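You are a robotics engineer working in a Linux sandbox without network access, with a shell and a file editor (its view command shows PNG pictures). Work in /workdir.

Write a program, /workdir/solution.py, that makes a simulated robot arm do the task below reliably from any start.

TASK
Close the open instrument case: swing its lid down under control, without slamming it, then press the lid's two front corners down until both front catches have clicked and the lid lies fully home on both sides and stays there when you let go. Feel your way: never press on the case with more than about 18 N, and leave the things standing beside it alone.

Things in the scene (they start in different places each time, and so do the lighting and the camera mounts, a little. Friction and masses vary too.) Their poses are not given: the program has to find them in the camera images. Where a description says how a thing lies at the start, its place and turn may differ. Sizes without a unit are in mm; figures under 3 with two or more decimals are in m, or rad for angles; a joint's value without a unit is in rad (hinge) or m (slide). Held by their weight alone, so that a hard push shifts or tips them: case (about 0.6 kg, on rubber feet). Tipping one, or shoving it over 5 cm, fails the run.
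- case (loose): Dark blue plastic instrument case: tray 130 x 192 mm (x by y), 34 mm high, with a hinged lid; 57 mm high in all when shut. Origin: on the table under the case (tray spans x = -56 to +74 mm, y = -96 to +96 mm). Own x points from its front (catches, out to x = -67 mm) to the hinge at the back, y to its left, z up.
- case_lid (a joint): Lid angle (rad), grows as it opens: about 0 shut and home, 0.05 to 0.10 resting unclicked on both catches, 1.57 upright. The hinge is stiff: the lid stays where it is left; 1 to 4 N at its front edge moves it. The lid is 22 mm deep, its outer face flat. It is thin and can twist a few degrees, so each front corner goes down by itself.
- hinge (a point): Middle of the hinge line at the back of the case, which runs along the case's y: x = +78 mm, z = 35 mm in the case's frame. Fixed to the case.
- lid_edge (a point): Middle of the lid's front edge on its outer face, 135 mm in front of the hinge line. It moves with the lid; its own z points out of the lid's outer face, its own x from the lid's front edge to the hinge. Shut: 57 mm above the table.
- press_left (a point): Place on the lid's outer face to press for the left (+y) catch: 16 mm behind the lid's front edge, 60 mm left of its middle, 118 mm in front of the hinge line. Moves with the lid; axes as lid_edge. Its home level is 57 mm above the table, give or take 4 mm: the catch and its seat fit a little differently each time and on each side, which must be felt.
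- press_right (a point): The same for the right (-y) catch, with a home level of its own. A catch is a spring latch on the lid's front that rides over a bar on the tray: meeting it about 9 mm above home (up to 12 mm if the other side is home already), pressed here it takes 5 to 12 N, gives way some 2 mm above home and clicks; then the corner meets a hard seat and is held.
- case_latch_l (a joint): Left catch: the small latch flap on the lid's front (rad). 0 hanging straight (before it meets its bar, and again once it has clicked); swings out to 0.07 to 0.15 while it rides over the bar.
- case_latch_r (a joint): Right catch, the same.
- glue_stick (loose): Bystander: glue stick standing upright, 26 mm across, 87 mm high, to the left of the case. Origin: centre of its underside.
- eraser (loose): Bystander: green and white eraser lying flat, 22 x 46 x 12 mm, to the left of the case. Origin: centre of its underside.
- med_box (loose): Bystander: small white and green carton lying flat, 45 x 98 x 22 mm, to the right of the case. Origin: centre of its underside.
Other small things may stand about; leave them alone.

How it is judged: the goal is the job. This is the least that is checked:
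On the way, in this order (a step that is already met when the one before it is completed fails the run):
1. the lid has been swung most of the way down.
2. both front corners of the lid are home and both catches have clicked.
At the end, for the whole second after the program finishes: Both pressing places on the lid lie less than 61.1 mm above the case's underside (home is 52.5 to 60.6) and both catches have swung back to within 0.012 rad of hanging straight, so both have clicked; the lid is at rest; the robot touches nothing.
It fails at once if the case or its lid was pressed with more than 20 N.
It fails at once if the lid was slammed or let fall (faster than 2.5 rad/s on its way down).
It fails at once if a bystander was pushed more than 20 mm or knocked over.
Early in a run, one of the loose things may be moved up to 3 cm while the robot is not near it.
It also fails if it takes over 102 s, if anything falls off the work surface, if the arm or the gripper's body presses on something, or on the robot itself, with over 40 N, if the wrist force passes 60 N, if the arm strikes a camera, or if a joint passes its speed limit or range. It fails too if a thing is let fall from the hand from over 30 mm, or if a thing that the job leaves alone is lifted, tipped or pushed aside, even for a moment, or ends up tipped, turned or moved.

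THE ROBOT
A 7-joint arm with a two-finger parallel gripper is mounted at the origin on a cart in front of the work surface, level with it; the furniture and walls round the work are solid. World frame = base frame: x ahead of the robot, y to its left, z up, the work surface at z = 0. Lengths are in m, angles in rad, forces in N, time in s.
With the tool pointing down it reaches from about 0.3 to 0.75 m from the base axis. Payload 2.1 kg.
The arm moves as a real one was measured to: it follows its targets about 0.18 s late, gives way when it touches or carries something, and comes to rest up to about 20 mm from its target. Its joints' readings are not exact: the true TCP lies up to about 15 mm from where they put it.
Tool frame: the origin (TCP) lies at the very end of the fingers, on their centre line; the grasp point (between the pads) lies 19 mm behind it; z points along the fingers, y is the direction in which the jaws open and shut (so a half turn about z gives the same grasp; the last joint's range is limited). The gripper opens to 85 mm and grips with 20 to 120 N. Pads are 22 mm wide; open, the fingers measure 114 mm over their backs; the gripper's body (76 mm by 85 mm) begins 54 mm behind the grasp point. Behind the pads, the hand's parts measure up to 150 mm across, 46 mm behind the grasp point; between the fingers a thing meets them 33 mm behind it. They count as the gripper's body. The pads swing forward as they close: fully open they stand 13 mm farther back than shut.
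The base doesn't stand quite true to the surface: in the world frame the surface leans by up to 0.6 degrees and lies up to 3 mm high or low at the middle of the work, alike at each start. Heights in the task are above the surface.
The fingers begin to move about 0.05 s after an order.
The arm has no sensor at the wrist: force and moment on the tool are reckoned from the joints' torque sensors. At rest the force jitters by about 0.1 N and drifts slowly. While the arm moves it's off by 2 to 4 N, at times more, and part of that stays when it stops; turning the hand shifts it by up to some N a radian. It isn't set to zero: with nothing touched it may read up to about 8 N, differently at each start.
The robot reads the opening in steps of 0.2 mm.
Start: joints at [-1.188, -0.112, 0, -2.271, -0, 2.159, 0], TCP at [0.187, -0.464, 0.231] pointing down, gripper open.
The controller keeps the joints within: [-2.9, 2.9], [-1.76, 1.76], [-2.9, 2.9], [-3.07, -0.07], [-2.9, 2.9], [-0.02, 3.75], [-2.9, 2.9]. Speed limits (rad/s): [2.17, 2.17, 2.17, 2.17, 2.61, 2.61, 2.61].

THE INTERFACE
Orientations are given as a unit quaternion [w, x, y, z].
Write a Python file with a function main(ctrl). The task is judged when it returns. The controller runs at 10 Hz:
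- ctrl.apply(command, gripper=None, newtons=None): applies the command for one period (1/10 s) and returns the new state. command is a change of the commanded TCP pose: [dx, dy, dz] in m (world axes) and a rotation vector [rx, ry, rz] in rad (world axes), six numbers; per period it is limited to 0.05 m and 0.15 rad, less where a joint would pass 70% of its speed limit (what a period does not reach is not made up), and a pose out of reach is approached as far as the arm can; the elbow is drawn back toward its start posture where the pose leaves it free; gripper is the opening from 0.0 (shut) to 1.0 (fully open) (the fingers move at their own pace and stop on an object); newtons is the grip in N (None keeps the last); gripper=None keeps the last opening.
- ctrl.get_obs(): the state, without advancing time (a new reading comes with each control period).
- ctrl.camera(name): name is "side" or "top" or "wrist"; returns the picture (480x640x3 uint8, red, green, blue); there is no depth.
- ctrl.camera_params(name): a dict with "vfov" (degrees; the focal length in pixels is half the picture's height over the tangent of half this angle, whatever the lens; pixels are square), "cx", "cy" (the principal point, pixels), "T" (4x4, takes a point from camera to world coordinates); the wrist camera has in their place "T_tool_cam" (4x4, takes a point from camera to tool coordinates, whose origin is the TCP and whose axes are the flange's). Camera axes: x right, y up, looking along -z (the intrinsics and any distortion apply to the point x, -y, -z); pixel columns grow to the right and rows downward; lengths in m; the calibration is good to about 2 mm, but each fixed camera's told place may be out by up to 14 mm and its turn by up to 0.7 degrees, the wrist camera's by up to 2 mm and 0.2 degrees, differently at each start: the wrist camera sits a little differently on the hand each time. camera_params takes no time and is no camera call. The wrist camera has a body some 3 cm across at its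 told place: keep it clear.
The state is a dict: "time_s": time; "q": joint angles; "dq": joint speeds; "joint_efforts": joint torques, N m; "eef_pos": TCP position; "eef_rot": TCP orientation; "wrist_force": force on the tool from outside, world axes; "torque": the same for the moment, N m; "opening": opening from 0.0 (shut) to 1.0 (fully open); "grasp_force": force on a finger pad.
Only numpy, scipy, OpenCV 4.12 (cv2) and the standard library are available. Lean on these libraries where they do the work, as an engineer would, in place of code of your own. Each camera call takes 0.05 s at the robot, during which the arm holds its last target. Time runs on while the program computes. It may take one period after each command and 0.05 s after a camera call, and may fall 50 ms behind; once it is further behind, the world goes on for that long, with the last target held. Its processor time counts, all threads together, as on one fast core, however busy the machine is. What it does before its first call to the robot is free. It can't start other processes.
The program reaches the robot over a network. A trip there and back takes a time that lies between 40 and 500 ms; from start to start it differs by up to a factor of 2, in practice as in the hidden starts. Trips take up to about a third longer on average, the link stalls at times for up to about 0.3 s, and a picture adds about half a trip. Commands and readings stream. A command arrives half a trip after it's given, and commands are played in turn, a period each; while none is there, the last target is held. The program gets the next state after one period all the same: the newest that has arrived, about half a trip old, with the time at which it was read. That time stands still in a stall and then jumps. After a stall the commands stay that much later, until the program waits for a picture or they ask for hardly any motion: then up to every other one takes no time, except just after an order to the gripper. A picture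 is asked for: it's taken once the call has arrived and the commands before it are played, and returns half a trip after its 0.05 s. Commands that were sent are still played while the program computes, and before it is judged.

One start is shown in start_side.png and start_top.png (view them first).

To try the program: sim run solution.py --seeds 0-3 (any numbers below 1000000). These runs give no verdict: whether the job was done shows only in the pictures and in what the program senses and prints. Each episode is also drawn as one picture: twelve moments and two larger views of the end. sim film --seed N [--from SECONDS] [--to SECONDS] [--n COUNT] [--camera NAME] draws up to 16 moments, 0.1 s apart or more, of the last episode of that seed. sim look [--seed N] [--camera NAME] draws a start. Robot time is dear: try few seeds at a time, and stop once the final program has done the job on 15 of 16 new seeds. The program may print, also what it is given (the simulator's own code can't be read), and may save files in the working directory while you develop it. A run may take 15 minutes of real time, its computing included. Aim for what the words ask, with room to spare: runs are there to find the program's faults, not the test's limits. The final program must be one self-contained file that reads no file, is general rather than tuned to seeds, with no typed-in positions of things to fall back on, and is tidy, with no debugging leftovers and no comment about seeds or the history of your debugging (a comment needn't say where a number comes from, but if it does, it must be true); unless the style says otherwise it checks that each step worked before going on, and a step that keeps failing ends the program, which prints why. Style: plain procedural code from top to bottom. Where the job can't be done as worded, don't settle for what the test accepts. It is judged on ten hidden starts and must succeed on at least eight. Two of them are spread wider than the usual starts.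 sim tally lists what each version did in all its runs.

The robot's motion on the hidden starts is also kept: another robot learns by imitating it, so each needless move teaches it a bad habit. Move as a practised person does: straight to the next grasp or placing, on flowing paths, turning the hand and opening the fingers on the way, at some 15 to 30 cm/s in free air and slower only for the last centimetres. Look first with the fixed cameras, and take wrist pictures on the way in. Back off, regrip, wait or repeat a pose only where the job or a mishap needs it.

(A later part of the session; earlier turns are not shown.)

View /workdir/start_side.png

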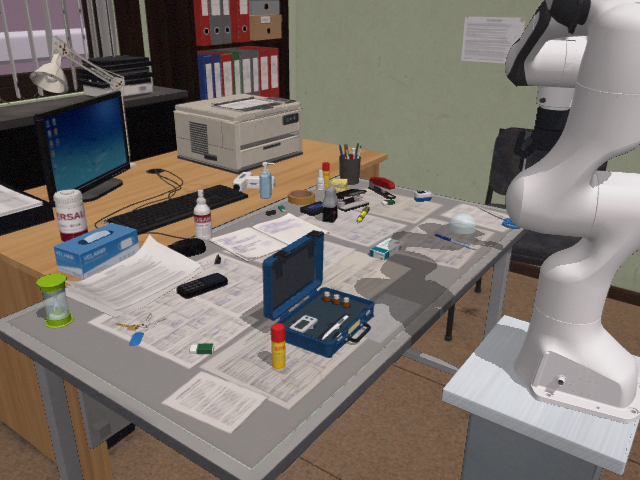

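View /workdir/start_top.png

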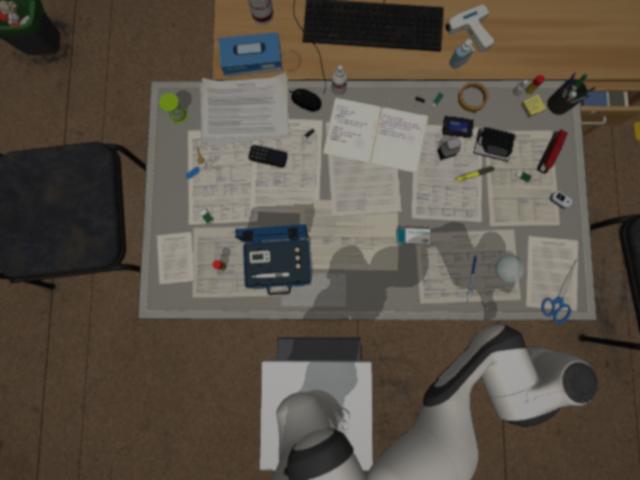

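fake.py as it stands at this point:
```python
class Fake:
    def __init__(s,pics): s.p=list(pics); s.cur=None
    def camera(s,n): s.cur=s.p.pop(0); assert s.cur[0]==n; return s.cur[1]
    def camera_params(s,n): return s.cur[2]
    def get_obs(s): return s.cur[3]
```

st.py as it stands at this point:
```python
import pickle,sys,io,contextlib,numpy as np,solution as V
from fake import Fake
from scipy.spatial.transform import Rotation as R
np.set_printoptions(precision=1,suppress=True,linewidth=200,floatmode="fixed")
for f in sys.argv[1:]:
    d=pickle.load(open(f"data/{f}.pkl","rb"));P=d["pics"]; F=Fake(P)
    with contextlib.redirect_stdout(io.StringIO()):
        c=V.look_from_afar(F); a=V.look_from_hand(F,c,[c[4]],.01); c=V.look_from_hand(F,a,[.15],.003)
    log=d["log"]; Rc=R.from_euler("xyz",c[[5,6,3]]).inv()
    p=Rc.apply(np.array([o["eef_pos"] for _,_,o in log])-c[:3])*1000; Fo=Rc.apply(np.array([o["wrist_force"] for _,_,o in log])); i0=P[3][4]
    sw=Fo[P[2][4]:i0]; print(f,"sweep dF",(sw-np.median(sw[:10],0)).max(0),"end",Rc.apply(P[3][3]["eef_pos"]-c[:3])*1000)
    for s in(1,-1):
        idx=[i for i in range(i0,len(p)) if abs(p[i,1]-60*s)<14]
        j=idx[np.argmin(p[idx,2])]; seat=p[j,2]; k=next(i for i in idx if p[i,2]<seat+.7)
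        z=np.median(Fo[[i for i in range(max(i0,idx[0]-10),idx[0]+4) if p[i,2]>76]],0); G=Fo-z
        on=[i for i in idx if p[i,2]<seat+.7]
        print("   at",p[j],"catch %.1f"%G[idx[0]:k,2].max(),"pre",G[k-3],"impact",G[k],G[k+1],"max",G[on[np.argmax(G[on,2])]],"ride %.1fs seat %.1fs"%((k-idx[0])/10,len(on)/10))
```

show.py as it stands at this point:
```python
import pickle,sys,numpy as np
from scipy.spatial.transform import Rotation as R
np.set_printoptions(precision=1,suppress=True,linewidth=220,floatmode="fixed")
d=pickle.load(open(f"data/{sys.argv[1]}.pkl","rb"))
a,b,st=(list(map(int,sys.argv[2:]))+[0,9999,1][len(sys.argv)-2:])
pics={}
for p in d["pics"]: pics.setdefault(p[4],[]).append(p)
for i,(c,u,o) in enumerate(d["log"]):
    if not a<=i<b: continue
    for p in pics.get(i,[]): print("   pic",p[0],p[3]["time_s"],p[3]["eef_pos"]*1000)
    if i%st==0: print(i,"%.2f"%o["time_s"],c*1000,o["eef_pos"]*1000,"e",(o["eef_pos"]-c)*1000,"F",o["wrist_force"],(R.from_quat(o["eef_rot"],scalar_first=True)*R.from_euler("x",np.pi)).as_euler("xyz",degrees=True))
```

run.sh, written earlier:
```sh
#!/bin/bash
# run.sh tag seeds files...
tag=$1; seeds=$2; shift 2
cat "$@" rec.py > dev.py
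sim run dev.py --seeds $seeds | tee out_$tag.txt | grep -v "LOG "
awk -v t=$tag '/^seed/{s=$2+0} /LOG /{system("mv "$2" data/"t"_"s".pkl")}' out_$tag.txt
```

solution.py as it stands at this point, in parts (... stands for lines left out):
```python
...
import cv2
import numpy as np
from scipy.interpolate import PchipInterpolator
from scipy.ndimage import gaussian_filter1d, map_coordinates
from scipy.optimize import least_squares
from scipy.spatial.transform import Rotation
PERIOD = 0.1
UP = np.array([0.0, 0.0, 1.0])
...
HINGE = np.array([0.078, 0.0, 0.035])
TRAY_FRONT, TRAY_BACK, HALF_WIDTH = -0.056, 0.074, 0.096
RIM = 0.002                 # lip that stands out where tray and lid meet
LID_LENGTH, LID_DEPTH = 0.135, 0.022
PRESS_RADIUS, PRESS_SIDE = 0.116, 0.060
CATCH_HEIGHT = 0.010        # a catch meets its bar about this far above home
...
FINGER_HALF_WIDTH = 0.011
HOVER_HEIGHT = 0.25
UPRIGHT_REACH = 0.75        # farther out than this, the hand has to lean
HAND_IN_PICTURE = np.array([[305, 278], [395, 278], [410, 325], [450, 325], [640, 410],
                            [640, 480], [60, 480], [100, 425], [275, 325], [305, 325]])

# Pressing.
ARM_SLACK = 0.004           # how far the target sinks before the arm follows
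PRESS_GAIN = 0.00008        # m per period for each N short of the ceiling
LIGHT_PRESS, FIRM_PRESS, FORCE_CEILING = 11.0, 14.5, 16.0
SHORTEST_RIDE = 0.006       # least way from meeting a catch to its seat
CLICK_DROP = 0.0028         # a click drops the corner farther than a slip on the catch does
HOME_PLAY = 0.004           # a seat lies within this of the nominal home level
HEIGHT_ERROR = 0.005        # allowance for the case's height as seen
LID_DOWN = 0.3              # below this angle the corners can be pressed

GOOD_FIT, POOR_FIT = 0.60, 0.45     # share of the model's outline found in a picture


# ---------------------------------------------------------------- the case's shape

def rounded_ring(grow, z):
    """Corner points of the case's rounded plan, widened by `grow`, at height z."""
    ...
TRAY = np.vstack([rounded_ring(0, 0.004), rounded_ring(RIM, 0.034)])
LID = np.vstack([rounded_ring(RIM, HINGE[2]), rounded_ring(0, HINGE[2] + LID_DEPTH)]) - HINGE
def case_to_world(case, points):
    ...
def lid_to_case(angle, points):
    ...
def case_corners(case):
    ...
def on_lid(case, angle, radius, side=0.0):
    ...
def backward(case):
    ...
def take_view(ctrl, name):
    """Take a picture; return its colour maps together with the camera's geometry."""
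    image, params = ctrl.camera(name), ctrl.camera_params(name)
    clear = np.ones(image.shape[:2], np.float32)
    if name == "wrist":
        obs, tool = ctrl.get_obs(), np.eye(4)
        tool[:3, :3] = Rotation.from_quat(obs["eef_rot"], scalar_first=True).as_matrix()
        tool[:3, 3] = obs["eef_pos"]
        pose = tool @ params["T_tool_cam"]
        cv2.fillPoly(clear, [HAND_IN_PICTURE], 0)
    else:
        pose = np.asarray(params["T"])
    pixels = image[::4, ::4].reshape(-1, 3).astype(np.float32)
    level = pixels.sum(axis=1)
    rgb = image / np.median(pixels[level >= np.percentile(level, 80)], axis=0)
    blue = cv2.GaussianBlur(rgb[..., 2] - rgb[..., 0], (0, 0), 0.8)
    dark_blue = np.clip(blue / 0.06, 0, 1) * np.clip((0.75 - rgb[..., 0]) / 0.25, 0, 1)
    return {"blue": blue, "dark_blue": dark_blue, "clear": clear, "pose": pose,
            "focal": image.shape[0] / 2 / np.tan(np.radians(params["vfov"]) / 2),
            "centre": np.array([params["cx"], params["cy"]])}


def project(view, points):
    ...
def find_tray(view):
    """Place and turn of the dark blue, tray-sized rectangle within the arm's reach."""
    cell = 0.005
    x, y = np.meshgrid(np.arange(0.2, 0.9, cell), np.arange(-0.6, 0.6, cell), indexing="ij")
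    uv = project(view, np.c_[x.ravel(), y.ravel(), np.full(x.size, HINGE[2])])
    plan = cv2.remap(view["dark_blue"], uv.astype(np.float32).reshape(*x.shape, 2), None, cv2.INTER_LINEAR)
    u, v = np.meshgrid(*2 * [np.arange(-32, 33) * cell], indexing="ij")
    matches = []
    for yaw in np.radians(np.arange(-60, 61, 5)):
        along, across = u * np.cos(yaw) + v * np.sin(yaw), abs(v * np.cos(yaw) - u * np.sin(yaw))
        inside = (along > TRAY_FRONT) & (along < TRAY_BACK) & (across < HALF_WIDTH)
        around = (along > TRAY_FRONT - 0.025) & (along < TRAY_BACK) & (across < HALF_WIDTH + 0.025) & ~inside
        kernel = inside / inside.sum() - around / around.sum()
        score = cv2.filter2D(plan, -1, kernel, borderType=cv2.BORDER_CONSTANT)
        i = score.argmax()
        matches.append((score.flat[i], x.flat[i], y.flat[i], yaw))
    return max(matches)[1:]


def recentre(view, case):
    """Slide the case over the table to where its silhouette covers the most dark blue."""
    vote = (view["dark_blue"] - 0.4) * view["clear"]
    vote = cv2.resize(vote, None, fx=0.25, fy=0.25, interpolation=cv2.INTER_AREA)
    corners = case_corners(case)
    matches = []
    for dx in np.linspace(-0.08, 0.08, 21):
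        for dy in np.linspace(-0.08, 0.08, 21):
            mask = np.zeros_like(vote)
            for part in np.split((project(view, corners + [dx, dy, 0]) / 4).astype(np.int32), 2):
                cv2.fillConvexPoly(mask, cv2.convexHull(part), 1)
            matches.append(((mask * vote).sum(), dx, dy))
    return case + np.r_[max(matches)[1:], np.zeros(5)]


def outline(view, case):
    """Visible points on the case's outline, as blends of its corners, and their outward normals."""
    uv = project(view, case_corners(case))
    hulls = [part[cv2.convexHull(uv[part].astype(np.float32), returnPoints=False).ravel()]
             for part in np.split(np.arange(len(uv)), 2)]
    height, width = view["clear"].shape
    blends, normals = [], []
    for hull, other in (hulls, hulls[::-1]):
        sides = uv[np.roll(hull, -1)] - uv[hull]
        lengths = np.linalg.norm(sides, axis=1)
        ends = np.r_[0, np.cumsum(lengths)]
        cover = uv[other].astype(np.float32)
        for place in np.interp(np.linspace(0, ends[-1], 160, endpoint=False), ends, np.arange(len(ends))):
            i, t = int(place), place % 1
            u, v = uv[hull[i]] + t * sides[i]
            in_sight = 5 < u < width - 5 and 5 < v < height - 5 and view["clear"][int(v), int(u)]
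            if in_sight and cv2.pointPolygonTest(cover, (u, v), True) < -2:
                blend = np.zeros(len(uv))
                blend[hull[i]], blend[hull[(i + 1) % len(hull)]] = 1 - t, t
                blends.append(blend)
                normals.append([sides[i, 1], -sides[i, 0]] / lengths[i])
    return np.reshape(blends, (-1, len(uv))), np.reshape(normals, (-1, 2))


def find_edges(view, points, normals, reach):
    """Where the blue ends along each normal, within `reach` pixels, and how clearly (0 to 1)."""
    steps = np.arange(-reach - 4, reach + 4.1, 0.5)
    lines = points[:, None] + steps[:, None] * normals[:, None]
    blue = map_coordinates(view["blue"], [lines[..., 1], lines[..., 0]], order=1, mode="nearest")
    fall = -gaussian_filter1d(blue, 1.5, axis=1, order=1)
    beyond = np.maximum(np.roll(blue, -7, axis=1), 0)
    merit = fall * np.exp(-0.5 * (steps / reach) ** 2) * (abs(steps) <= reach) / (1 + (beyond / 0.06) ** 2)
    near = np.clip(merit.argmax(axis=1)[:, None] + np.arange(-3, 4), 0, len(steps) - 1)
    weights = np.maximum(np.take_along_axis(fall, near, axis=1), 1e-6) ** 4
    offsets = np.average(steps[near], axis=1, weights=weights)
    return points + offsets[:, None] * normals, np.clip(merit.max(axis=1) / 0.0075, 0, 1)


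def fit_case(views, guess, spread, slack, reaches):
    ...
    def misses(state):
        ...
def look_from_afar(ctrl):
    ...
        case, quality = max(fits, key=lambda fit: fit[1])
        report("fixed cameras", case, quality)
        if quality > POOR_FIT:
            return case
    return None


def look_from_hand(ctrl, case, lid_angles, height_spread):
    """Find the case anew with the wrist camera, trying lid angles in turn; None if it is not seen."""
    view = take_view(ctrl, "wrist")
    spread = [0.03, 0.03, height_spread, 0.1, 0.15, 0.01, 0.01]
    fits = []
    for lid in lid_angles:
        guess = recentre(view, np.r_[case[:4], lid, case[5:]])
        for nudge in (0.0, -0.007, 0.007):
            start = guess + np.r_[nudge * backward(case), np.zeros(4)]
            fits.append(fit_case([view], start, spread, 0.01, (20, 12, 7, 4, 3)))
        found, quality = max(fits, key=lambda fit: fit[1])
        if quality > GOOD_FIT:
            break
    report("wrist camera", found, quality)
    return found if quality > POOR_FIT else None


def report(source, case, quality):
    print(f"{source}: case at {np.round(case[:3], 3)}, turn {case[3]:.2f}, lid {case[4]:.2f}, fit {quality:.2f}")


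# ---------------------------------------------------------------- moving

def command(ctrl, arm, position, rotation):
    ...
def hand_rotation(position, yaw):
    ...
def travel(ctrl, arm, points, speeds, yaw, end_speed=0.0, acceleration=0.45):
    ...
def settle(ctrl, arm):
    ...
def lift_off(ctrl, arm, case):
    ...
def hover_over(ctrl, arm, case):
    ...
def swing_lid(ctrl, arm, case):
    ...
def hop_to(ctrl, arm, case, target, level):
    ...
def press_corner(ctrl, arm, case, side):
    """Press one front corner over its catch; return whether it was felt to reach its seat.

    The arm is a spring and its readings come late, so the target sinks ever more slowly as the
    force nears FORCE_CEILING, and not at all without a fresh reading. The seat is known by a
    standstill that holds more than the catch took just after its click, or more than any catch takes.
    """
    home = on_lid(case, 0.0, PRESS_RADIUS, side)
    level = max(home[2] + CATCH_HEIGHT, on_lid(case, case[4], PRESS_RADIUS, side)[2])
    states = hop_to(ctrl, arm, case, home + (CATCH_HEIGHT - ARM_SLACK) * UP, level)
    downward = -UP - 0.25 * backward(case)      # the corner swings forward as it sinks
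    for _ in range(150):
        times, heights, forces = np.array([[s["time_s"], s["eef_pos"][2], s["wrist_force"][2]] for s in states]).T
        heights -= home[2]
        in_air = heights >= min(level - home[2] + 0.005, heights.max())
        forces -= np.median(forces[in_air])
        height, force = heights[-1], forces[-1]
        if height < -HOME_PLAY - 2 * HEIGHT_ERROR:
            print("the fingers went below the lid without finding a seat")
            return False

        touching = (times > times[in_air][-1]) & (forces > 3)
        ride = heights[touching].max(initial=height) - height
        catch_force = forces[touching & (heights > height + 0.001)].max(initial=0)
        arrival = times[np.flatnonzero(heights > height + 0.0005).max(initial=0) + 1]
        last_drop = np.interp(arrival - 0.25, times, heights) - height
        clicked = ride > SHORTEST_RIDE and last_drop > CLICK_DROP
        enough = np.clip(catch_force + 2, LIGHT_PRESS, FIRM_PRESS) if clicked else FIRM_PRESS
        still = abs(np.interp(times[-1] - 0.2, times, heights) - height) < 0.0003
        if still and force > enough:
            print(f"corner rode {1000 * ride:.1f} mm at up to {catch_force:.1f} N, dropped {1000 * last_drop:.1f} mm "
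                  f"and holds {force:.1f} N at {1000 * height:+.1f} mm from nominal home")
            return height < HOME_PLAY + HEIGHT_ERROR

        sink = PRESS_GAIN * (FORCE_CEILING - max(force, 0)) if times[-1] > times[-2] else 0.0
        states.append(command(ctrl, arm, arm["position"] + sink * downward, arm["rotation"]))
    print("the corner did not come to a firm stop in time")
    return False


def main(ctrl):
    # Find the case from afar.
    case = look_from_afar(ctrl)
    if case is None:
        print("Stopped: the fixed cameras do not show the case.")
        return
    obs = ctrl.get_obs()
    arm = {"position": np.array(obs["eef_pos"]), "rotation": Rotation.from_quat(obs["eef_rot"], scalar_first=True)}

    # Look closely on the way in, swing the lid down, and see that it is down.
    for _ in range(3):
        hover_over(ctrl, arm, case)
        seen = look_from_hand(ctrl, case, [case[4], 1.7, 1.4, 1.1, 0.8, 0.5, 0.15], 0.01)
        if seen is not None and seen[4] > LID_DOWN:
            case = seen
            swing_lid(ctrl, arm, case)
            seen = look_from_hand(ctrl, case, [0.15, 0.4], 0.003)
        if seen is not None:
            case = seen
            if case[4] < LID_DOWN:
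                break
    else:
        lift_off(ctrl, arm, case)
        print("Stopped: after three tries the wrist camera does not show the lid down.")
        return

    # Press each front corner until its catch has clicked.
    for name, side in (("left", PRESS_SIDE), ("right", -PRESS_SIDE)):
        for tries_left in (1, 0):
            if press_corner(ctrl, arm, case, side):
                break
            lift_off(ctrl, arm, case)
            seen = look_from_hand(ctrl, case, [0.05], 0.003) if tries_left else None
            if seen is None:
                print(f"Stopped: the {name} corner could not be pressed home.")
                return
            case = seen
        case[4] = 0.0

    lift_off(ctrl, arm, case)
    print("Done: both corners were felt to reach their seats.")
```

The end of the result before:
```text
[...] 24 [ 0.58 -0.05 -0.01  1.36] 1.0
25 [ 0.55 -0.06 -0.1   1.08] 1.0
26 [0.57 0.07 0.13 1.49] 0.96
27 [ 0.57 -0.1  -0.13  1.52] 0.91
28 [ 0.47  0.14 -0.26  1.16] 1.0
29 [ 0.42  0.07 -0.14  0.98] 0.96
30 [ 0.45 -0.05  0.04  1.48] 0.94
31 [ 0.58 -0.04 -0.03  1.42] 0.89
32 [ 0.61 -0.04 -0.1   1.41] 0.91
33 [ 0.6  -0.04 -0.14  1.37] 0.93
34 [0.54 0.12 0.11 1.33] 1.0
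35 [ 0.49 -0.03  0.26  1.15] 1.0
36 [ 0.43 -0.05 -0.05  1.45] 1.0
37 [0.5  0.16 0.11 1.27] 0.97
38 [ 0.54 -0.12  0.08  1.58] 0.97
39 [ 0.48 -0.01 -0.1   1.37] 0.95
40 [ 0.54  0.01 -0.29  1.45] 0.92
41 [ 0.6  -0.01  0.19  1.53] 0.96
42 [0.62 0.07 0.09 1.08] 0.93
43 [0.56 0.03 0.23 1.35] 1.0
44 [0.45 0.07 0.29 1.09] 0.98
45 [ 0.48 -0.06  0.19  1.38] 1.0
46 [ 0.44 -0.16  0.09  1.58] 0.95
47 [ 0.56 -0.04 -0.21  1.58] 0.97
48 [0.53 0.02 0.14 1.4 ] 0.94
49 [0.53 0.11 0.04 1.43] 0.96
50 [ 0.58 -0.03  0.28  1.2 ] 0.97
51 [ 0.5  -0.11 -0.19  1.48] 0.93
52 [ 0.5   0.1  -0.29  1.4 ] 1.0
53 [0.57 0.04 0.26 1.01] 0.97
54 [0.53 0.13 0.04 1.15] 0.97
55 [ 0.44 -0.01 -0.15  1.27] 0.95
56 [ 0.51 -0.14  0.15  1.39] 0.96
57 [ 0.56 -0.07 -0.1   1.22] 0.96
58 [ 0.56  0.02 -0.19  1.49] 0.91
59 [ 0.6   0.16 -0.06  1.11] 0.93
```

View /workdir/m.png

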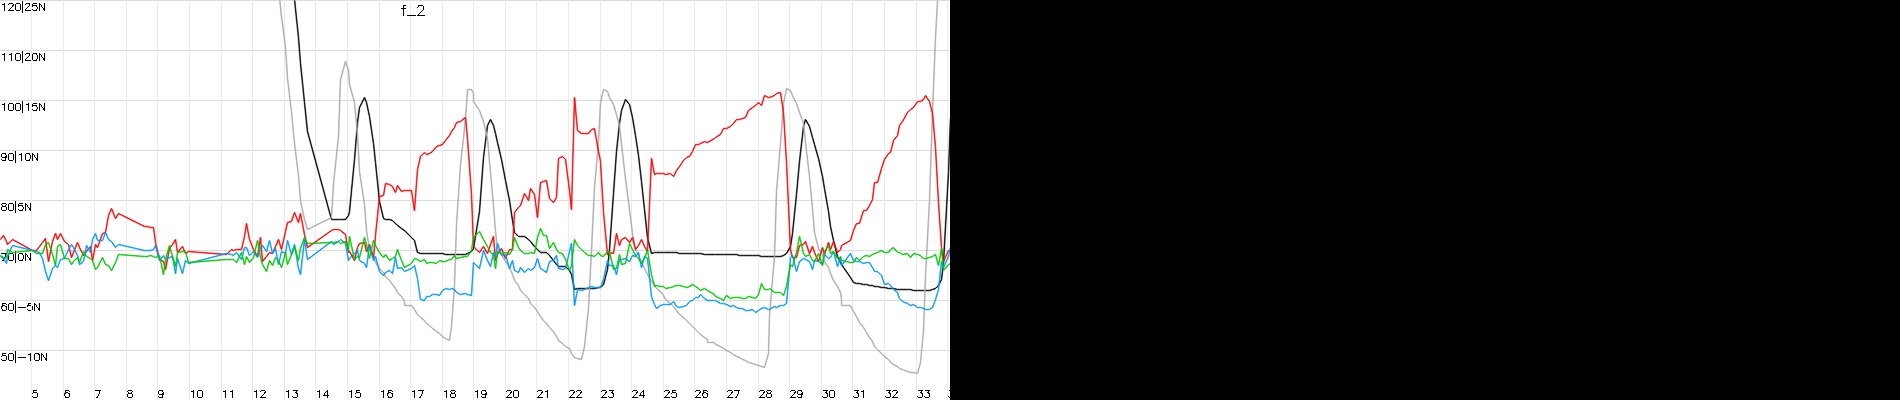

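```bash
cd /workdir; cat > aug.py <<'E'
import pickle,glob,io,contextlib,numpy as np,cv2,solution as V
from fake import Fake
rng=np.random.default_rng(0); Q=[]
V.report=lambda s,c,q:Q.append(q)
def aug(p):
    im=p[1].astype(np.float32); y,x=np.mgrid[:480,:640]
    g=rng.uniform(0,.35)*np.exp(-((x-rng.uniform(150,500))**2+(y-rng.uniform(100,350))**2)/2/200**2)[...,None]
    im=im*(1-g)+g*np.array([255,240,215]); im=im*rng.uniform(.5,1.25)*rng.uniform(.87,1.13,3)+rng.normal(0,3,im.shape)
    return (p[0],np.clip(im,0,255).astype(np.uint8))+tuple(p[2:])
R=[[],[],[]]
for f in sorted(glob.glob("data/[cde]_*.pkl")):
    P=pickle.load(open(f,"rb"))["pics"]; F=Fake(P); c=V.look_from_afar(F); a=V.look_from_hand(F,c,[c[4]],.01); b=V.look_from_hand(F,a,[.15],.003)
    for k in range(5):
        def nz(c,l):
            t=rng.uniform(0,6.3); return c+np.r_[.03*np.cos(t),.03*np.sin(t),0,rng.normal(0,.06),rng.normal(0,l),0,0]
        A=[aug(p) for p in P[:4]]; g=nz(c,.08) if np.linalg.norm((c-a)[:2])<.04 else c
        for j,(ref,fn) in enumerate(((c,lambda:V.look_from_afar(Fake(A[:2]*2))),(a,lambda:V.look_from_hand(Fake([A[2]]),g,[g[4],1.7,1.4,1.1,.8,.5,.15],.01)),(b,lambda:V.look_from_hand(Fake([A[3]]),nz(a,0) if f!="data/d_5.pkl" else a,[.15,.4],.003)))):
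            r=fn(); R[j].append(np.r_[abs(r-ref)[:5] if r is not None else np.full(5,np.nan),Q[-1]])
np.set_printoptions(precision=3,suppress=True)
for r in map(np.array,R): print(len(r),"none",np.isnan(r[:,0]).sum(),"p90",np.nanpercentile(r[:,:5],90,axis=0),"max",np.nanmax(r[:,:5],0),"q",np.percentile(r[:,5],[0,5,50]))
E
python3 aug.py; ./run.sh g 12,41,46,29 solution.py;  python3 st.py g_12 g_41 g_46 g_29
```

```text
65 none 0 p90 [0.001 0.001 0.    0.003 0.005] max [0.004 0.006 0.    0.006 0.012] q [0.845 0.887 0.95 ]
65 none 0 p90 [0.    0.    0.    0.001 0.001] max [0.067 0.071 0.009 0.014 1.483] q [0.613 0.723 0.824]
65 none 0 p90 [0.    0.    0.    0.002 0.004] max [0.011 0.002 0.002 0.021 0.017] q [0.609 0.653 0.736]
seed 12: ran (21.18 s, 0.68 s of it while the program computed)
  peaks (forces smoothed over 0.04 s; joint_speed as a share of its limit): {'wrist_N': 13.52, 'joint_speed': 0.36}
  printed:
    fixed cameras: case at [ 0.593  0.19  -0.   ], turn -0.18, lid 1.30, fit 0.98
    wrist camera: case at [0.594 0.176 0.012], turn -0.19, lid 1.24, fit 0.85
    wrist camera: case at [0.587 0.185 0.012], turn -0.19, lid 0.18, fit 0.67
    corner rode 9.9 mm at up to 6.9 N, dropped 3.8 mm and holds 11.1 N at +2.2 mm from nominal home
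    corner rode 11.5 mm at up to 9.4 N, dropped 4.6 mm and holds 11.7 N at -7.0 mm from nominal home
    Done: both corners were felt to reach their seats.
seed 41: ran (23.07 s, 1.11 s of it while the program computed)
  peaks (forces smoothed over 0.04 s; joint_speed as a share of its limit): {'wrist_N': 15.13, 'joint_speed': 0.41}
  printed:
    fixed cameras: case at [ 0.59  -0.024  0.001], turn 0.20, lid 1.52, fit 0.97
    wrist camera: case at [ 0.629 -0.045  0.014], turn 0.21, lid 1.51, fit 0.85
    wrist camera: case at [ 0.622 -0.037  0.012], turn 0.20, lid 0.16, fit 0.66
    corner rode 9.4 mm at up to 6.6 N, dropped 4.0 mm and holds 11.6 N at -0.9 mm from nominal home
    corner rode 12.0 mm at up to 8.5 N, dropped 4.8 mm and holds 11.6 N at -5.7 mm from nominal home
    Done: both corners were felt to reach their seats.
seed 46: ran (19.05 s, 0.59 s of it while the program computed)
  peaks (forces smoothed over 0.04 s; joint_speed as a share of its limit): {'wrist_N': 14.33, 'joint_speed': 0.23}
  printed:
    fixed cameras: case at [ 0.414 -0.153 -0.   ], turn 0.08, lid 1.56, fit 0.92
    wrist camera: case at [ 0.42  -0.176  0.008], turn 0.09, lid 1.56, fit 0.87
    wrist camera: case at [ 0.407 -0.152  0.005], turn 0.08, lid 0.21, fit 0.73
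    corner rode 8.9 mm at up to 9.6 N, dropped 3.7 mm and holds 12.0 N at +1.6 mm from nominal home
    corner rode 10.6 mm at up to 6.9 N, dropped 3.5 mm and holds 11.3 N at -4.6 mm from nominal home
    Done: both corners were felt to reach their seats.
seed 29: ran (20.12 s, 0.9 s of it while the program computed)
  peaks (forces smoothed over 0.04 s; joint_speed as a share of its limit): {'wrist_N': 18.22, 'joint_speed': 0.22}
  printed:
    fixed cameras: case at [ 0.416  0.069 -0.001], turn -0.13, lid 1.16, fit 0.98
    wrist camera: case at [0.425 0.082 0.008], turn -0.13, lid 1.14, fit 0.88
    wrist camera: case at [0.433 0.089 0.005], turn -0.14, lid 0.18, fit 0.63
    corner rode 7.6 mm at up to 9.6 N, dropped 3.9 mm and holds 15.9 N at +2.7 mm from nominal home
    corner rode 10.9 mm at up to 12.5 N, dropped 3.6 mm and holds 16.0 N at -4.5 mm from nominal home
    Done: both corners were felt to reach their seats.
seed 12 drawn, picture: /workdir/pics/film_33_12.png
seed 29 drawn, picture: /workdir/pics/film_33_29.png
seed 41 drawn, picture: /workdir/pics/film_33_41.png
seed 46 drawn, picture: /workdir/pics/film_33_46.png
4 run
g_12 sweep dF [2.6 2.0 4.2] end [-6.1 -7.8 71.6]
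   at [-45.6  54.0  58.9] catch 6.5 pre [-2.2 -0.4  6.5] impact [-4.0 -2.0 14.1] [-6.6 -3.6  9.1] max [-4.0 -2.0 14.1] ride 1.7s seat 1.4s
   at [-41.1 -61.6  49.9] catch 9.4 pre [-1.2 -1.0  9.0] impact [-1.4 -1.6 11.1] [-3.6 -2.6 10.1] max [-2.2 -2.9 13.4] ride 2.6s seat 1.8s
g_41 sweep dF [4.4 1.4 4.0] end [-10.7 -10.8  71.4]
   at [-42.0  57.5  56.0] catch 6.7 pre [-1.0  1.1  4.1] impact [-2.4  2.0 10.5] [-1.8  2.2  7.9] max [-2.3  1.9 13.6] ride 2.0s seat 1.7s
   at [-47.4 -58.2  51.2] catch 8.5 pre [-3.6  1.4  7.9] impact [-7.1  3.7  9.6] [-6.6  2.8  8.1] max [-4.5  3.1 13.9] ride 2.5s seat 2.4s
g_46 sweep dF [3.9 1.5 3.4] end [ -6.3 -27.4  75.6]
   at [-43.7  55.9  58.5] catch 9.6 pre [-3.1 -1.2  8.1] impact [-3.3 -2.1  8.8] [-4.8  0.9 12.4] max [-4.3  0.3 12.7] ride 1.8s seat 0.9s
   at [-44.1 -54.5  52.5] catch 6.9 pre [-1.8  2.7  4.6] impact [-5.7  2.6 11.8] [-5.0  3.0 11.2] max [-5.7  2.6 11.8] ride 2.0s seat 0.9s
g_29 sweep dF [2.1 2.5 3.9] end [-23.7  -8.5  75.6]
   at [-46.7  55.9  59.6] catch 9.7 pre [-4.4 -2.1  9.4] impact [-6.8 -3.7 18.5] [-8.5 -4.0 16.2] max [-6.8 -3.7 18.5] ride 2.2s seat 0.9s
   at [-42.3 -57.7  52.5] catch 12.4 pre [-2.6 -0.6 12.4] impact [-5.2 -1.4 15.7] [-4.5 -1.5 15.9] max [-4.5 -1.9 16.1] ride 2.7s seat 1.0s
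```

```bash
cd /workdir; python3 show.py g_29 62 108; sed -i 's/r=fn(); R/r=fn(); (r is not None and abs(r-ref)[4]>.2 and print(f,j,g,ref,r)); R/' aug.py; python3 aug.py
```

```text
   pic wrist 8.6667 [408.8  84.6  80.7]
62 8.88 [408.4  84.2  79.2] [408.5  84.2  79.8] e [0.0 0.0 0.6] F [-6.7  5.3  1.6] [ 0.1  0.4 -6.4]
63 9.10 [408.4  84.2  85.6] [408.5  84.1  79.8] e [ 0.0 -0.1 -5.8] F [-6.9  4.5  1.3] [ 0.1  0.4 -6.4]
64 9.16 [408.4  84.2  94.8] [408.5  84.1  79.8] e [  0.1  -0.1 -15.0] F [-6.5  4.4  1.4] [ 0.1  0.4 -6.4]
65 9.29 [408.0  91.3 105.8] [408.5  84.1  79.8] e [  0.5  -7.2 -26.0] F [-6.7  4.6  1.2] [ 0.1  0.4 -6.4]
66 9.36 [407.0 106.4 110.0] [408.5  84.1  79.8] e [  1.5 -22.3 -30.2] F [-6.7  4.5  1.3] [ 0.1  0.4 -6.4]
67 9.50 [405.9 123.0 108.4] [408.5  84.1  79.8] e [  2.6 -38.9 -28.6] F [-6.9  4.3  1.2] [ 0.1  0.4 -6.4]
68 9.57 [404.9 137.4 105.6] [408.8  84.0  80.3] e [  3.9 -53.4 -25.3] F [-6.9  3.3  0.0] [ 0.1  0.3 -6.5]
69 9.65 [404.4 145.7 102.3] [409.4  83.7  82.0] e [  5.1 -62.0 -20.2] F [-6.9  1.9 -0.7] [ 0.1  0.2 -6.5]
70 9.80 [404.1 149.3  96.8] [409.1  88.5  91.6] e [  5.0 -60.7  -5.2] F [-6.4  3.0 -0.0] [-0.0  0.1 -6.5]
71 9.90 [404.0 151.6  89.6] [408.9  99.9  98.7] e [  5.0 -51.7   9.1] F [-7.1  2.4 -0.6] [-0.0 -0.2 -6.5]
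72 9.98 [403.9 153.1  82.5] [408.0 113.3 101.7] e [  4.1 -39.8  19.2] F [-6.2  3.8  0.5] [ 0.0 -0.5 -6.5]
73 10.10 [403.8 153.8  76.4] [404.1 131.0 102.5] e [  0.3 -22.8  26.1] F [-6.2  4.2 -0.4] [ 0.0 -0.7 -6.5]
74 10.17 [403.8 154.2  71.4] [401.5 138.2 102.1] e [ -2.3 -16.0  30.7] F [-6.8  4.7 -0.3] [-0.0 -0.6 -6.4]
75 10.26 [403.8 154.2  67.7] [398.4 143.5 100.0] e [ -5.4 -10.7  32.3] F [-7.2  4.7  0.2] [-0.1 -0.3 -6.5]
76 10.39 [403.5 154.3  66.5] [396.7 146.4  93.5] e [-6.8 -7.9 27.0] F [-6.7  3.3  1.1] [-0.1 -0.0 -6.7]
77 10.43 [403.2 154.3  65.3] [396.7 147.0  90.8] e [-6.5 -7.3 25.5] F [-6.5  3.1  1.0] [-0.0  0.1 -6.7]
78 10.59 [402.9 154.4  64.1] [396.0 149.2  79.5] e [-6.9 -5.2 15.4] F [-7.8  2.0  0.9] [ 0.2  0.4 -6.9]
79 10.67 [402.6 154.4  62.9] [395.2 149.8  74.9] e [-7.4 -4.6 12.1] F [-8.2  4.5  0.9] [ 0.2  0.6 -7.0]
80 10.80 [402.3 154.5  61.7] [394.7 150.0  72.1] e [-7.6 -4.4 10.4] F [-11.0   2.0   9.2] [ 0.1  0.7 -7.0]
81 10.87 [402.1 154.5  61.1] [394.7 150.0  72.1] e [-7.4 -4.4 11.0] F [-10.8   2.3   8.3] [ 0.1  0.7 -7.1]
82 11.00 [402.0 154.5  60.5] [394.7 150.1  72.1] e [-7.3 -4.4 11.6] F [-10.9   1.9   8.5] [ 0.1  0.7 -7.1]
83 11.10 [401.8 154.5  59.9] [394.7 150.0  72.1] e [-7.1 -4.5 12.2] F [-10.7   1.7   8.5] [ 0.1  0.7 -7.1]
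84 11.19 [401.7 154.5  59.3] [394.7 150.1  72.1] e [-7.0 -4.4 12.8] F [-10.4   1.9   8.8] [ 0.1  0.7 -7.1]
85 11.30 [401.6 154.6  58.7] [394.7 150.1  72.0] e [-6.8 -4.4 13.3] F [-10.5   1.3   9.4] [ 0.1  0.7 -7.1]
86 11.38 [401.4 154.6  58.2] [394.7 150.1  72.0] e [-6.7 -4.4 13.8] F [-10.3   1.3   9.4] [ 0.1  0.7 -7.1]
87 11.44 [401.3 154.6  57.6] [394.7 150.2  71.6] e [-6.6 -4.4 13.9] F [-10.8   1.6   9.6] [ 0.1  0.7 -7.1]
88 11.61 [401.2 154.6  57.1] [394.4 150.4  69.9] e [-6.8 -4.2 12.8] F [-10.3   0.9   7.7] [ 0.1  0.7 -7.1]
89 11.70 [401.0 154.6  56.4] [394.2 150.4  69.2] e [-6.8 -4.2 12.7] F [-11.0   0.5   8.5] [ 0.1  0.8 -7.1]
90 11.80 [400.8 154.6  55.8] [394.1 150.5  68.6] e [-6.7 -4.2 12.7] F [-11.0   2.2   8.5] [ 0.1  0.8 -7.1]
91 11.89 [400.7 154.7  55.2] [394.1 150.5  68.5] e [-6.6 -4.2 13.3] F [-11.6   1.9   9.6] [ 0.1  0.8 -7.1]
92 11.99 [400.6 154.7  54.7] [394.1 150.5  68.5] e [-6.4 -4.2 13.8] F [-11.4   2.0   9.7] [ 0.1  0.8 -7.1]
93 12.09 [400.4 154.7  54.2] [394.1 150.5  68.5] e [-6.3 -4.2 14.3] F [-11.4   2.0   9.3] [ 0.1  0.8 -7.1]
94 12.16 [400.3 154.7  53.7] [394.2 150.5  68.5] e [-6.2 -4.2 14.8] F [-11.3   1.8   9.3] [ 0.1  0.8 -7.1]
95 12.30 [400.2 154.7  53.1] [394.1 150.6  68.2] e [-6.1 -4.1 15.1] F [-10.9   1.8   7.1] [ 0.1  0.8 -7.1]
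96 12.40 [400.0 154.8  52.4] [393.9 150.7  66.7] e [-6.1 -4.1 14.3] F [-9.4  2.6  0.9] [ 0.0  0.8 -7.1]
97 12.47 [399.7 154.8  51.2] [394.6 151.4  64.3] e [-5.0 -3.4 13.2] F [-14.0   0.6  18.4] [ 0.2  0.7 -7.1]
98 12.61 [399.7 154.8  51.4] [394.7 151.4  64.5] e [-5.0 -3.4 13.1] F [-15.6   0.5  16.2] [ 0.2  0.7 -7.1]
99 12.68 [399.7 154.8  51.4] [394.7 151.4  64.5] e [-5.0 -3.4 13.1] F [-15.5   0.2  16.0] [ 0.2  0.7 -7.1]
100 12.75 [399.7 154.8  54.2] [394.7 151.4  64.5] e [-5.0 -3.4 10.3] F [-15.4   0.2  16.2] [ 0.1  0.7 -7.1]
101 12.88 [399.7 154.8  62.3] [394.7 151.4  64.5] e [-5.1 -3.4  2.2] F [-14.8   0.4  16.4] [ 0.1  0.7 -7.2]
102 13.00 [399.7 154.8  74.2] [394.7 151.4  64.5] e [-5.1 -3.4 -9.7] F [-14.9   0.3  16.5] [ 0.1  0.7 -7.2]
103 13.10 [399.7 154.8  85.9] [394.7 151.4  64.5] e [ -5.1  -3.4 -21.4] F [-15.1   0.3  16.8] [ 0.1  0.7 -7.2]
104 13.18 [398.9 146.1  94.7] [394.7 151.4  64.5] e [ -4.2   5.3 -30.2] F [-14.8   0.2  16.7] [ 0.1  0.7 -7.2]
105 13.28 [397.0 127.5 100.2] [394.7 151.4  64.7] e [ -2.2  23.9 -35.6] F [-14.5   0.0  13.6] [ 0.1  0.6 -7.2]
106 13.35 [395.3 111.1 100.1] [394.6 151.3  65.0] e [ -0.6  40.2 -35.1] F [-11.5   0.7   8.1] [ 0.1  0.7 -7.2]
107 13.46 [393.6  94.3  99.2] [395.5 151.7  66.6] e [  1.9  57.4 -32.6] F [-7.3  3.3 -1.2] [ 0.2  0.5 -7.1]
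data/c_4.pkl 1 [ 5.65030970e-01 -7.96925104e-02 -5.24485095e-04 -2.46556202e-01
  1.38233995e+00  5.61626838e-05 -5.99407325e-04] [ 0.6067767  -0.10462047  0.00889001 -0.23484629  1.38654698 -0.00655253
 -0.00444938] [ 6.45590288e-01 -1.14138125e-01  7.69822472e-03 -2.31142320e-01
  1.11315678e+00  3.47626764e-03 -1.08649635e-03]
data/d_8.pkl 1 [ 4.86043101e-01  4.27390434e-02  8.76501695e-05  2.29515828e-01
  1.63438858e+00 -6.81606752e-04 -7.88752174e-04] [ 0.49197954  0.03734134  0.00930112  0.18304555  1.51767333 -0.00859247
 -0.00346128] [ 5.58771346e-01  1.08643819e-01  4.59017101e-04  1.97307450e-01
  3.44053600e-02  1.22231845e-04 -1.32435467e-03]
data/e_9.pkl 1 [ 5.47222479e-01 -6.22621488e-02 -6.84603508e-04  2.41792650e-01
  1.61873807e+00 -4.84399808e-04 -7.21725040e-04] [ 0.58499397 -0.05567022  0.01180729  0.17967751  1.44682635 -0.01187355
 -0.00258831] [ 6.24477587e-01 -4.81359054e-02  7.54463774e-03  1.83072709e-01
  1.16834484e+00 -1.05813940e-03  2.32991673e-03]
65 none 0 p90 [0.001 0.001 0.    0.003 0.005] max [0.004 0.006 0.    0.006 0.012] q [0.845 0.887 0.95 ]
65 none 0 p90 [0.    0.    0.    0.001 0.001] max [0.067 0.071 0.009 0.014 1.483] q [0.613 0.723 0.824]
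65 none 0 p90 [0.    0.    0.    0.002 0.004] max [0.011 0.002 0.002 0.021 0.017] q [0.609 0.653 0.736]
```

```bash
cd /workdir; python3 - <<'E'
s=open('solution.py').read()
a=s.index("def recentre"); b=s.index("def outline")
s=s[:a]+s[b:]
a=s.index("def find_edges")
s=s[:a]+'''def recentre(view, case, lid_angles):
    """For each lid angle, slide the case over the table to where its outline best borders the blue.

    Returns these guesses, the best first.
    """
    blue = cv2.GaussianBlur(np.clip(view["blue"], 0, 0.15), (0, 0), 3)
    shifts = np.mgrid[-0.084:0.085:0.006, -0.084:0.085:0.006, 0:1].reshape(3, -1).T
    matches = []
    for lid in lid_angles:
        guess = np.r_[case[:4], lid, case[5:]]
        blends, normals = (part[::2] for part in outline(view, guess))
        if len(blends) == 0:
            continue
        points = (blends @ case_corners(guess) + shifts[:, None]).reshape(-1, 3)
        uv = project(view, points).reshape(len(shifts), -1, 2)
        inside, outside = (cv2.remap(blue, (uv + step * normals).astype(np.float32), None, cv2.INTER_LINEAR,
                                     borderMode=cv2.BORDER_REPLICATE) for step in (-5, 6))
        score = np.minimum(inside - outside, 0.06).mean(axis=1)
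        matches.append((score.max(), guess + np.r_[shifts[score.argmax()], np.zeros(4)]))
    return [guess for _, guess in sorted(matches, key=lambda match: -match[0])]


'''+s[a:]
a=s.index("def look_from_hand"); b=s.index("def report")
s=s[:a]+'''def look_from_hand(ctrl, case, lid_angles, height_spread):
    """Find the case anew with the wrist camera, its lid near one of `lid_angles`; None if it is not seen."""
    view = take_view(ctrl, "wrist")
    spread = [0.03, 0.03, height_spread, 0.1, 0.15, 0.01, 0.01]
    fits = [fit_case([view], guess, spread, 0.01, (16, 10, 6, 4, 3)) for guess in recentre(view, case, lid_angles)[:3]]
    found, quality = max(fits, key=lambda fit: fit[1], default=(case, 0.0))
    report("wrist camera", found, quality)
    return found if quality > LEAST_FIT else None


'''+s[b:]
s=s.replace("GOOD_FIT, POOR_FIT = 0.60, 0.45     # share of the model's outline found in a picture","LEAST_FIT = 0.5             # share of the model's outline that a picture must show").replace("POOR_FIT","LEAST_FIT")
s=s.replace('''    blue = cv2.GaussianBlur(rgb[..., 2] - rgb[..., 0], (0, 0), 0.8)
    dark_blue = np.clip(blue / 0.06, 0, 1) * np.clip((0.75 - rgb[..., 0]) / 0.25, 0, 1)
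    return {"blue": blue, "dark_blue": dark_blue, "clear"''','''    blue = cv2.GaussianBlur(rgb[..., 2] - rgb[..., 0], (0, 0), 0.8)
    return {"blue": blue, "red": rgb[..., 0], "clear"''')
s=s.replace('''    plan = cv2.remap(view["dark_blue"], uv''','''    dark_blue = np.clip(view["blue"] / 0.06, 0, 1) * np.clip((0.75 - view["red"]) / 0.25, 0, 1)
    plan = cv2.remap(dark_blue, uv''')
s=s.replace('''    for _ in range(3):
        hover_over(ctrl, arm, case)
        seen = look_from_hand(ctrl, case, [case[4], 1.7, 1.4, 1.1, 0.8, 0.5, 0.15], 0.01)''','''    lid_angles = case[4] + np.linspace(-0.24, 0.24, 9)
    for _ in range(3):
        hover_over(ctrl, arm, case)
        seen = look_from_hand(ctrl, case, lid_angles, 0.01)''').replace("[0.15, 0.4], 0.003)","[0.1, 0.15, 0.2, 0.25, 0.35], 0.003)").replace('''                break
    else:
        lift_off''','''                break
        lid_angles = np.arange(0.1, 2.0, 0.06)
    else:
        lift_off''').replace("[0.05], 0.003)","[0.0, 0.05, 0.1], 0.003)")

s=s.replace('''    downward = -UP - 0.25 * backward(case)      # the corner swings forward as it sinks
''','''    start, depth, aside = arm["position"], 0.0, np.zeros(3)
    downward = -UP - LID_DEPTH / PRESS_RADIUS * backward(case)      # the corner swings forward as it sinks
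''')
s=s.replace('''        times, heights, forces = np.array([[s["time_s"], s["eef_pos"][2], s["wrist_force"][2]] for s in states]).T
        heights -= home[2]
        in_air = heights >= min(level - home[2] + 0.005, heights.max())
        forces -= np.median(forces[in_air])
''','''        times = np.array([state["time_s"] for state in states])
        heights = np.array([state["eef_pos"][2] for state in states]) - home[2]
        loads = np.array([state["wrist_force"] for state in states])
        in_air = heights >= min(level - home[2] + 0.005, heights.max())
        loads -= np.median(loads[in_air], axis=0)
        forces = loads[:, 2]
''')
s=s.replace('''        sink = PRESS_GAIN * (FORCE_CEILING - max(force, 0)) if times[-1] > times[-2] else 0.0
        states.append(command(ctrl, arm, arm["position"] + sink * downward, arm["rotation"]))
''','''        if times[-1] > times[-2]:
            depth += PRESS_GAIN * (FORCE_CEILING - max(force, 0))
            if touching[-1]:
                aside[:2] = np.clip(aside[:2] + YIELD_GAIN * loads[-1, :2], -MOST_YIELD, MOST_YIELD)
        states.append(command(ctrl, arm, start + depth * downward + aside, arm["rotation"]))
''')
s=s.replace("LIGHT_PRESS, FIRM_PRESS,","YIELD_GAIN = 0.00015        # m per period for each N of sideways load\nMOST_YIELD = 0.010\nLIGHT_PRESS, FIRM_PRESS,")
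s=s.replace('''    force nears FORCE_CEILING, and not at all without a fresh reading. The seat is known by a
    standstill that holds more than the catch took just after its click, or more than any catch takes.''','''    force nears FORCE_CEILING, and not at all without a fresh reading; sideways it yields. The seat
    is a standstill that follows a click and holds more than the catch took or, if no clear click
    was felt, one that holds more than any catch takes.''')
open('solution.py','w').write(s)
for f in("aug.py","st.py"):
    t=open(f).read()
    t=t.replace("[c[4]]","c[4]+np.linspace(-.24,.24,9)").replace("[g[4],1.7,1.4,1.1,.8,.5,.15]","g[4]+np.linspace(-.24,.24,9)").replace("[.15,.4]","[.15]").replace("[.15]","[.1,.15,.2,.25,.35]").replace("[cde]_","[cdeg]_").replace("range(5)","range(8)").replace("abs(r-ref)[4]>.2","abs(r-ref)[:2].max()>.006").replace("print(f,j,g,ref,r)","print(f,j,(r-ref).round(3),Q[-1])").replace('f!="data/d_5.pkl"','np.linalg.norm((a-b)[:2])<.02')
    open(f,"w").write(t)
E
time python3 aug.py
cat > t5.py <<'E'
import pickle,glob,time,numpy as np,solution as V
from fake import Fake
for f in sorted(glob.glob("data/[eg]_*.pkl")):
    P=pickle.load(open(f,"rb"))["pics"]; F=Fake(P); c=V.look_from_afar(F); t=time.process_time(); a=V.look_from_hand(F,c,c[4]+np.linspace(-.24,.24,9),.01); t1=time.process_time(); b=V.look_from_hand(F,a,[.1,.15,.2,.25,.35],.003); print(f,t1-t,time.process_time()-t1)
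P=pickle.load(open("data/f_2.pkl","rb"))["pics"]; F=Fake(P); c=V.look_from_afar(F);a=V.look_from_hand(F,c,c[4]+np.linspace(-.24,.24,9),.01);V.look_from_hand(F,a,[.1,.15,.2,.25,.35],.003);V.look_from_hand(F,a,np.arange(.1,2,.06),.01);V.look_from_hand(F,a,[.1,.15,.2,.25,.35],.003)
V.look_from_hand(Fake([P[2]]),a,np.arange(.1,2,.06),.01)
E
python3 t5.py
```

```text
data/c_3.pkl 2 [ 0.011  0.001  0.001 -0.003 -0.037 -0.     0.001] 0.6094338587266331
data/d_8.pkl 2 [ 0.01   0.002 -0.001  0.007 -0.013 -0.001  0.002] 0.6778038021111544
data/e_10.pkl 2 [ 0.01  -0.002 -0.001  0.003 -0.013 -0.001  0.002] 0.6192155563252139
data/e_6.pkl 2 [ 0.012 -0.001 -0.     0.    -0.024 -0.001  0.001] 0.683316303324684
data/e_6.pkl 2 [ 0.012 -0.001 -0.    -0.001 -0.022 -0.001  0.001] 0.6945801840754494
data/e_6.pkl 2 [ 0.012 -0.001 -0.    -0.002 -0.025 -0.001  0.001] 0.6997848932389881
data/e_9.pkl 1 [-0.04  -0.007  0.    -0.005  0.292 -0.014 -0.001] 0.8276268307675736
data/e_9.pkl 2 [ 0.012  0.002 -0.     0.003 -0.02   0.     0.001] 0.7025789236323676
data/e_9.pkl 1 [-0.04  -0.007  0.    -0.005  0.292 -0.014 -0.001] 0.8274690087766468
data/e_9.pkl 2 [ 0.012  0.002 -0.     0.002 -0.02   0.     0.001] 0.6754640168775427
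data/e_9.pkl 2 [ 0.012  0.002 -0.     0.002 -0.019  0.     0.001] 0.6814255028230859
data/e_9.pkl 1 [-0.04  -0.007  0.    -0.005  0.293 -0.014 -0.001] 0.8230706048015476
data/e_9.pkl 2 [ 0.012  0.002 -0.     0.001 -0.021  0.     0.001] 0.6927457612263782
data/e_9.pkl 2 [ 0.012  0.002 -0.     0.    -0.019  0.     0.001] 0.635605946490046
data/e_9.pkl 2 [ 0.012  0.002 -0.001 -0.002 -0.016  0.     0.002] 0.6928526253957245
data/e_9.pkl 2 [ 0.011  0.002  0.    -0.006 -0.025  0.001  0.   ] 0.6520053875580987
data/e_9.pkl 2 [ 0.012  0.002 -0.     0.002 -0.018  0.     0.001] 0.6827890198172818
data/g_41.pkl 0 [ 3.600e-02  1.000e-02 -1.000e-03 -1.555e+00 -3.890e-01 -0.000e+00
  1.000e-03] 0.5009811207267759
data/g_46.pkl 1 [ 0.042  0.004 -0.     0.004 -0.31   0.011  0.001] 0.7327298144510646
136 none 0 p90 [0.001 0.001 0.    0.003 0.004] max [0.036 0.01  0.001 1.555 0.389] q [0.501 0.893 0.952]
136 none 2 p90 [0.001 0.    0.    0.002 0.012] max [0.042 0.007 0.005 0.013 0.329] q [0.42  0.723 0.83 ]
136 none 11 p90 [0.01  0.001 0.    0.003 0.019] max [0.012 0.002 0.005 0.037 0.042] q [0.367 0.452 0.718]
fixed cameras: case at [ 0.485  0.069 -0.   ], turn -0.21, lid 1.36, fit 0.95
wrist camera: case at [0.508 0.021 0.009], turn -0.20, lid 1.33, fit 0.80
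wrist camera: case at [0.504 0.029 0.006], turn -0.20, lid 0.18, fit 0.69
data/e_10.pkl 0.7407953090000001 0.15805353899999997
fixed cameras: case at [ 0.429 -0.029  0.   ], turn -0.07, lid 1.59, fit 0.97
wrist camera: case at [ 0.467 -0.047  0.01 ], turn -0.06, lid 1.58, fit 0.88
wrist camera: case at [ 0.464 -0.039  0.007], turn -0.07, lid 0.20, fit 0.59
data/e_6.pkl 0.886909154 0.21915731999999943
fixed cameras: case at [ 0.542 -0.023 -0.   ], turn -0.15, lid 1.26, fit 0.91
wrist camera: case at [ 0.538 -0.053  0.01 ], turn -0.16, lid 1.22, fit 0.85
wrist camera: case at [ 0.534 -0.043  0.008], turn -0.16, lid 0.19, fit 0.72
data/e_7.pkl 0.8896805539999999 0.26749272899999976
fixed cameras: case at [ 0.56  -0.035 -0.001], turn 0.18, lid 1.45, fit 0.92
wrist camera: case at [ 0.625 -0.049  0.012], turn 0.18, lid 1.15, fit 0.71
wrist camera: case at [ 0.58  -0.046  0.009], turn 0.18, lid 0.18, fit 0.61
data/e_9.pkl 0.7851351949999996 0.15642023000000016
fixed cameras: case at [ 0.593  0.19  -0.   ], turn -0.18, lid 1.30, fit 0.98
wrist camera: case at [0.594 0.176 0.012], turn -0.19, lid 1.24, fit 0.85
wrist camera: case at [0.587 0.185 0.012], turn -0.19, lid 0.18, fit 0.67
data/g_12.pkl 0.729217631 0.22889771900000078
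fixed cameras: case at [ 0.416  0.069 -0.001], turn -0.13, lid 1.16, fit 0.98
wrist camera: case at [0.425 0.082 0.008], turn -0.13, lid 1.14, fit 0.88
wrist camera: case at [0.421 0.091 0.005], turn -0.13, lid 0.21, fit 0.54
data/g_29.pkl 0.598341167000001 0.2425934699999992
fixed cameras: case at [ 0.59  -0.024  0.001], turn 0.20, lid 1.52, fit 0.97
wrist camera: case at [ 0.627 -0.046  0.009], turn 0.20, lid 1.25, fit 0.71
wrist camera: case at [ 0.622 -0.037  0.011], turn 0.20, lid 0.17, fit 0.66
data/g_41.pkl 0.8582181719999991 0.23301641800000006
fixed cameras: case at [ 0.414 -0.153 -0.   ], turn 0.08, lid 1.56, fit 0.92
wrist camera: case at [ 0.42  -0.176  0.008], turn 0.09, lid 1.56, fit 0.87
wrist camera: case at [ 0.407 -0.152  0.005], turn 0.08, lid 0.21, fit 0.73
data/g_46.pkl 1.0821328220000002 0.2964907209999996
fixed cameras: case at [ 0.594  0.034 -0.   ], turn -0.25, lid 1.40, fit 0.96
wrist camera: case at [0.651 0.013 0.008], turn -0.24, lid 1.11, fit 0.61
wrist camera: case at [0.6   0.004 0.011], turn -0.21, lid 0.27, fit 0.27
wrist camera: case at [0.612 0.025 0.01 ], turn -0.24, lid 0.76, fit 0.91
wrist camera: case at [0.608 0.031 0.009], turn -0.24, lid 0.13, fit 0.59
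wrist camera: case at [ 0.611  0.023 -0.004], turn -0.24, lid -0.03, fit 0.91

real	4m8.816s
user	5m10.338s
sys	0m14.020s
```

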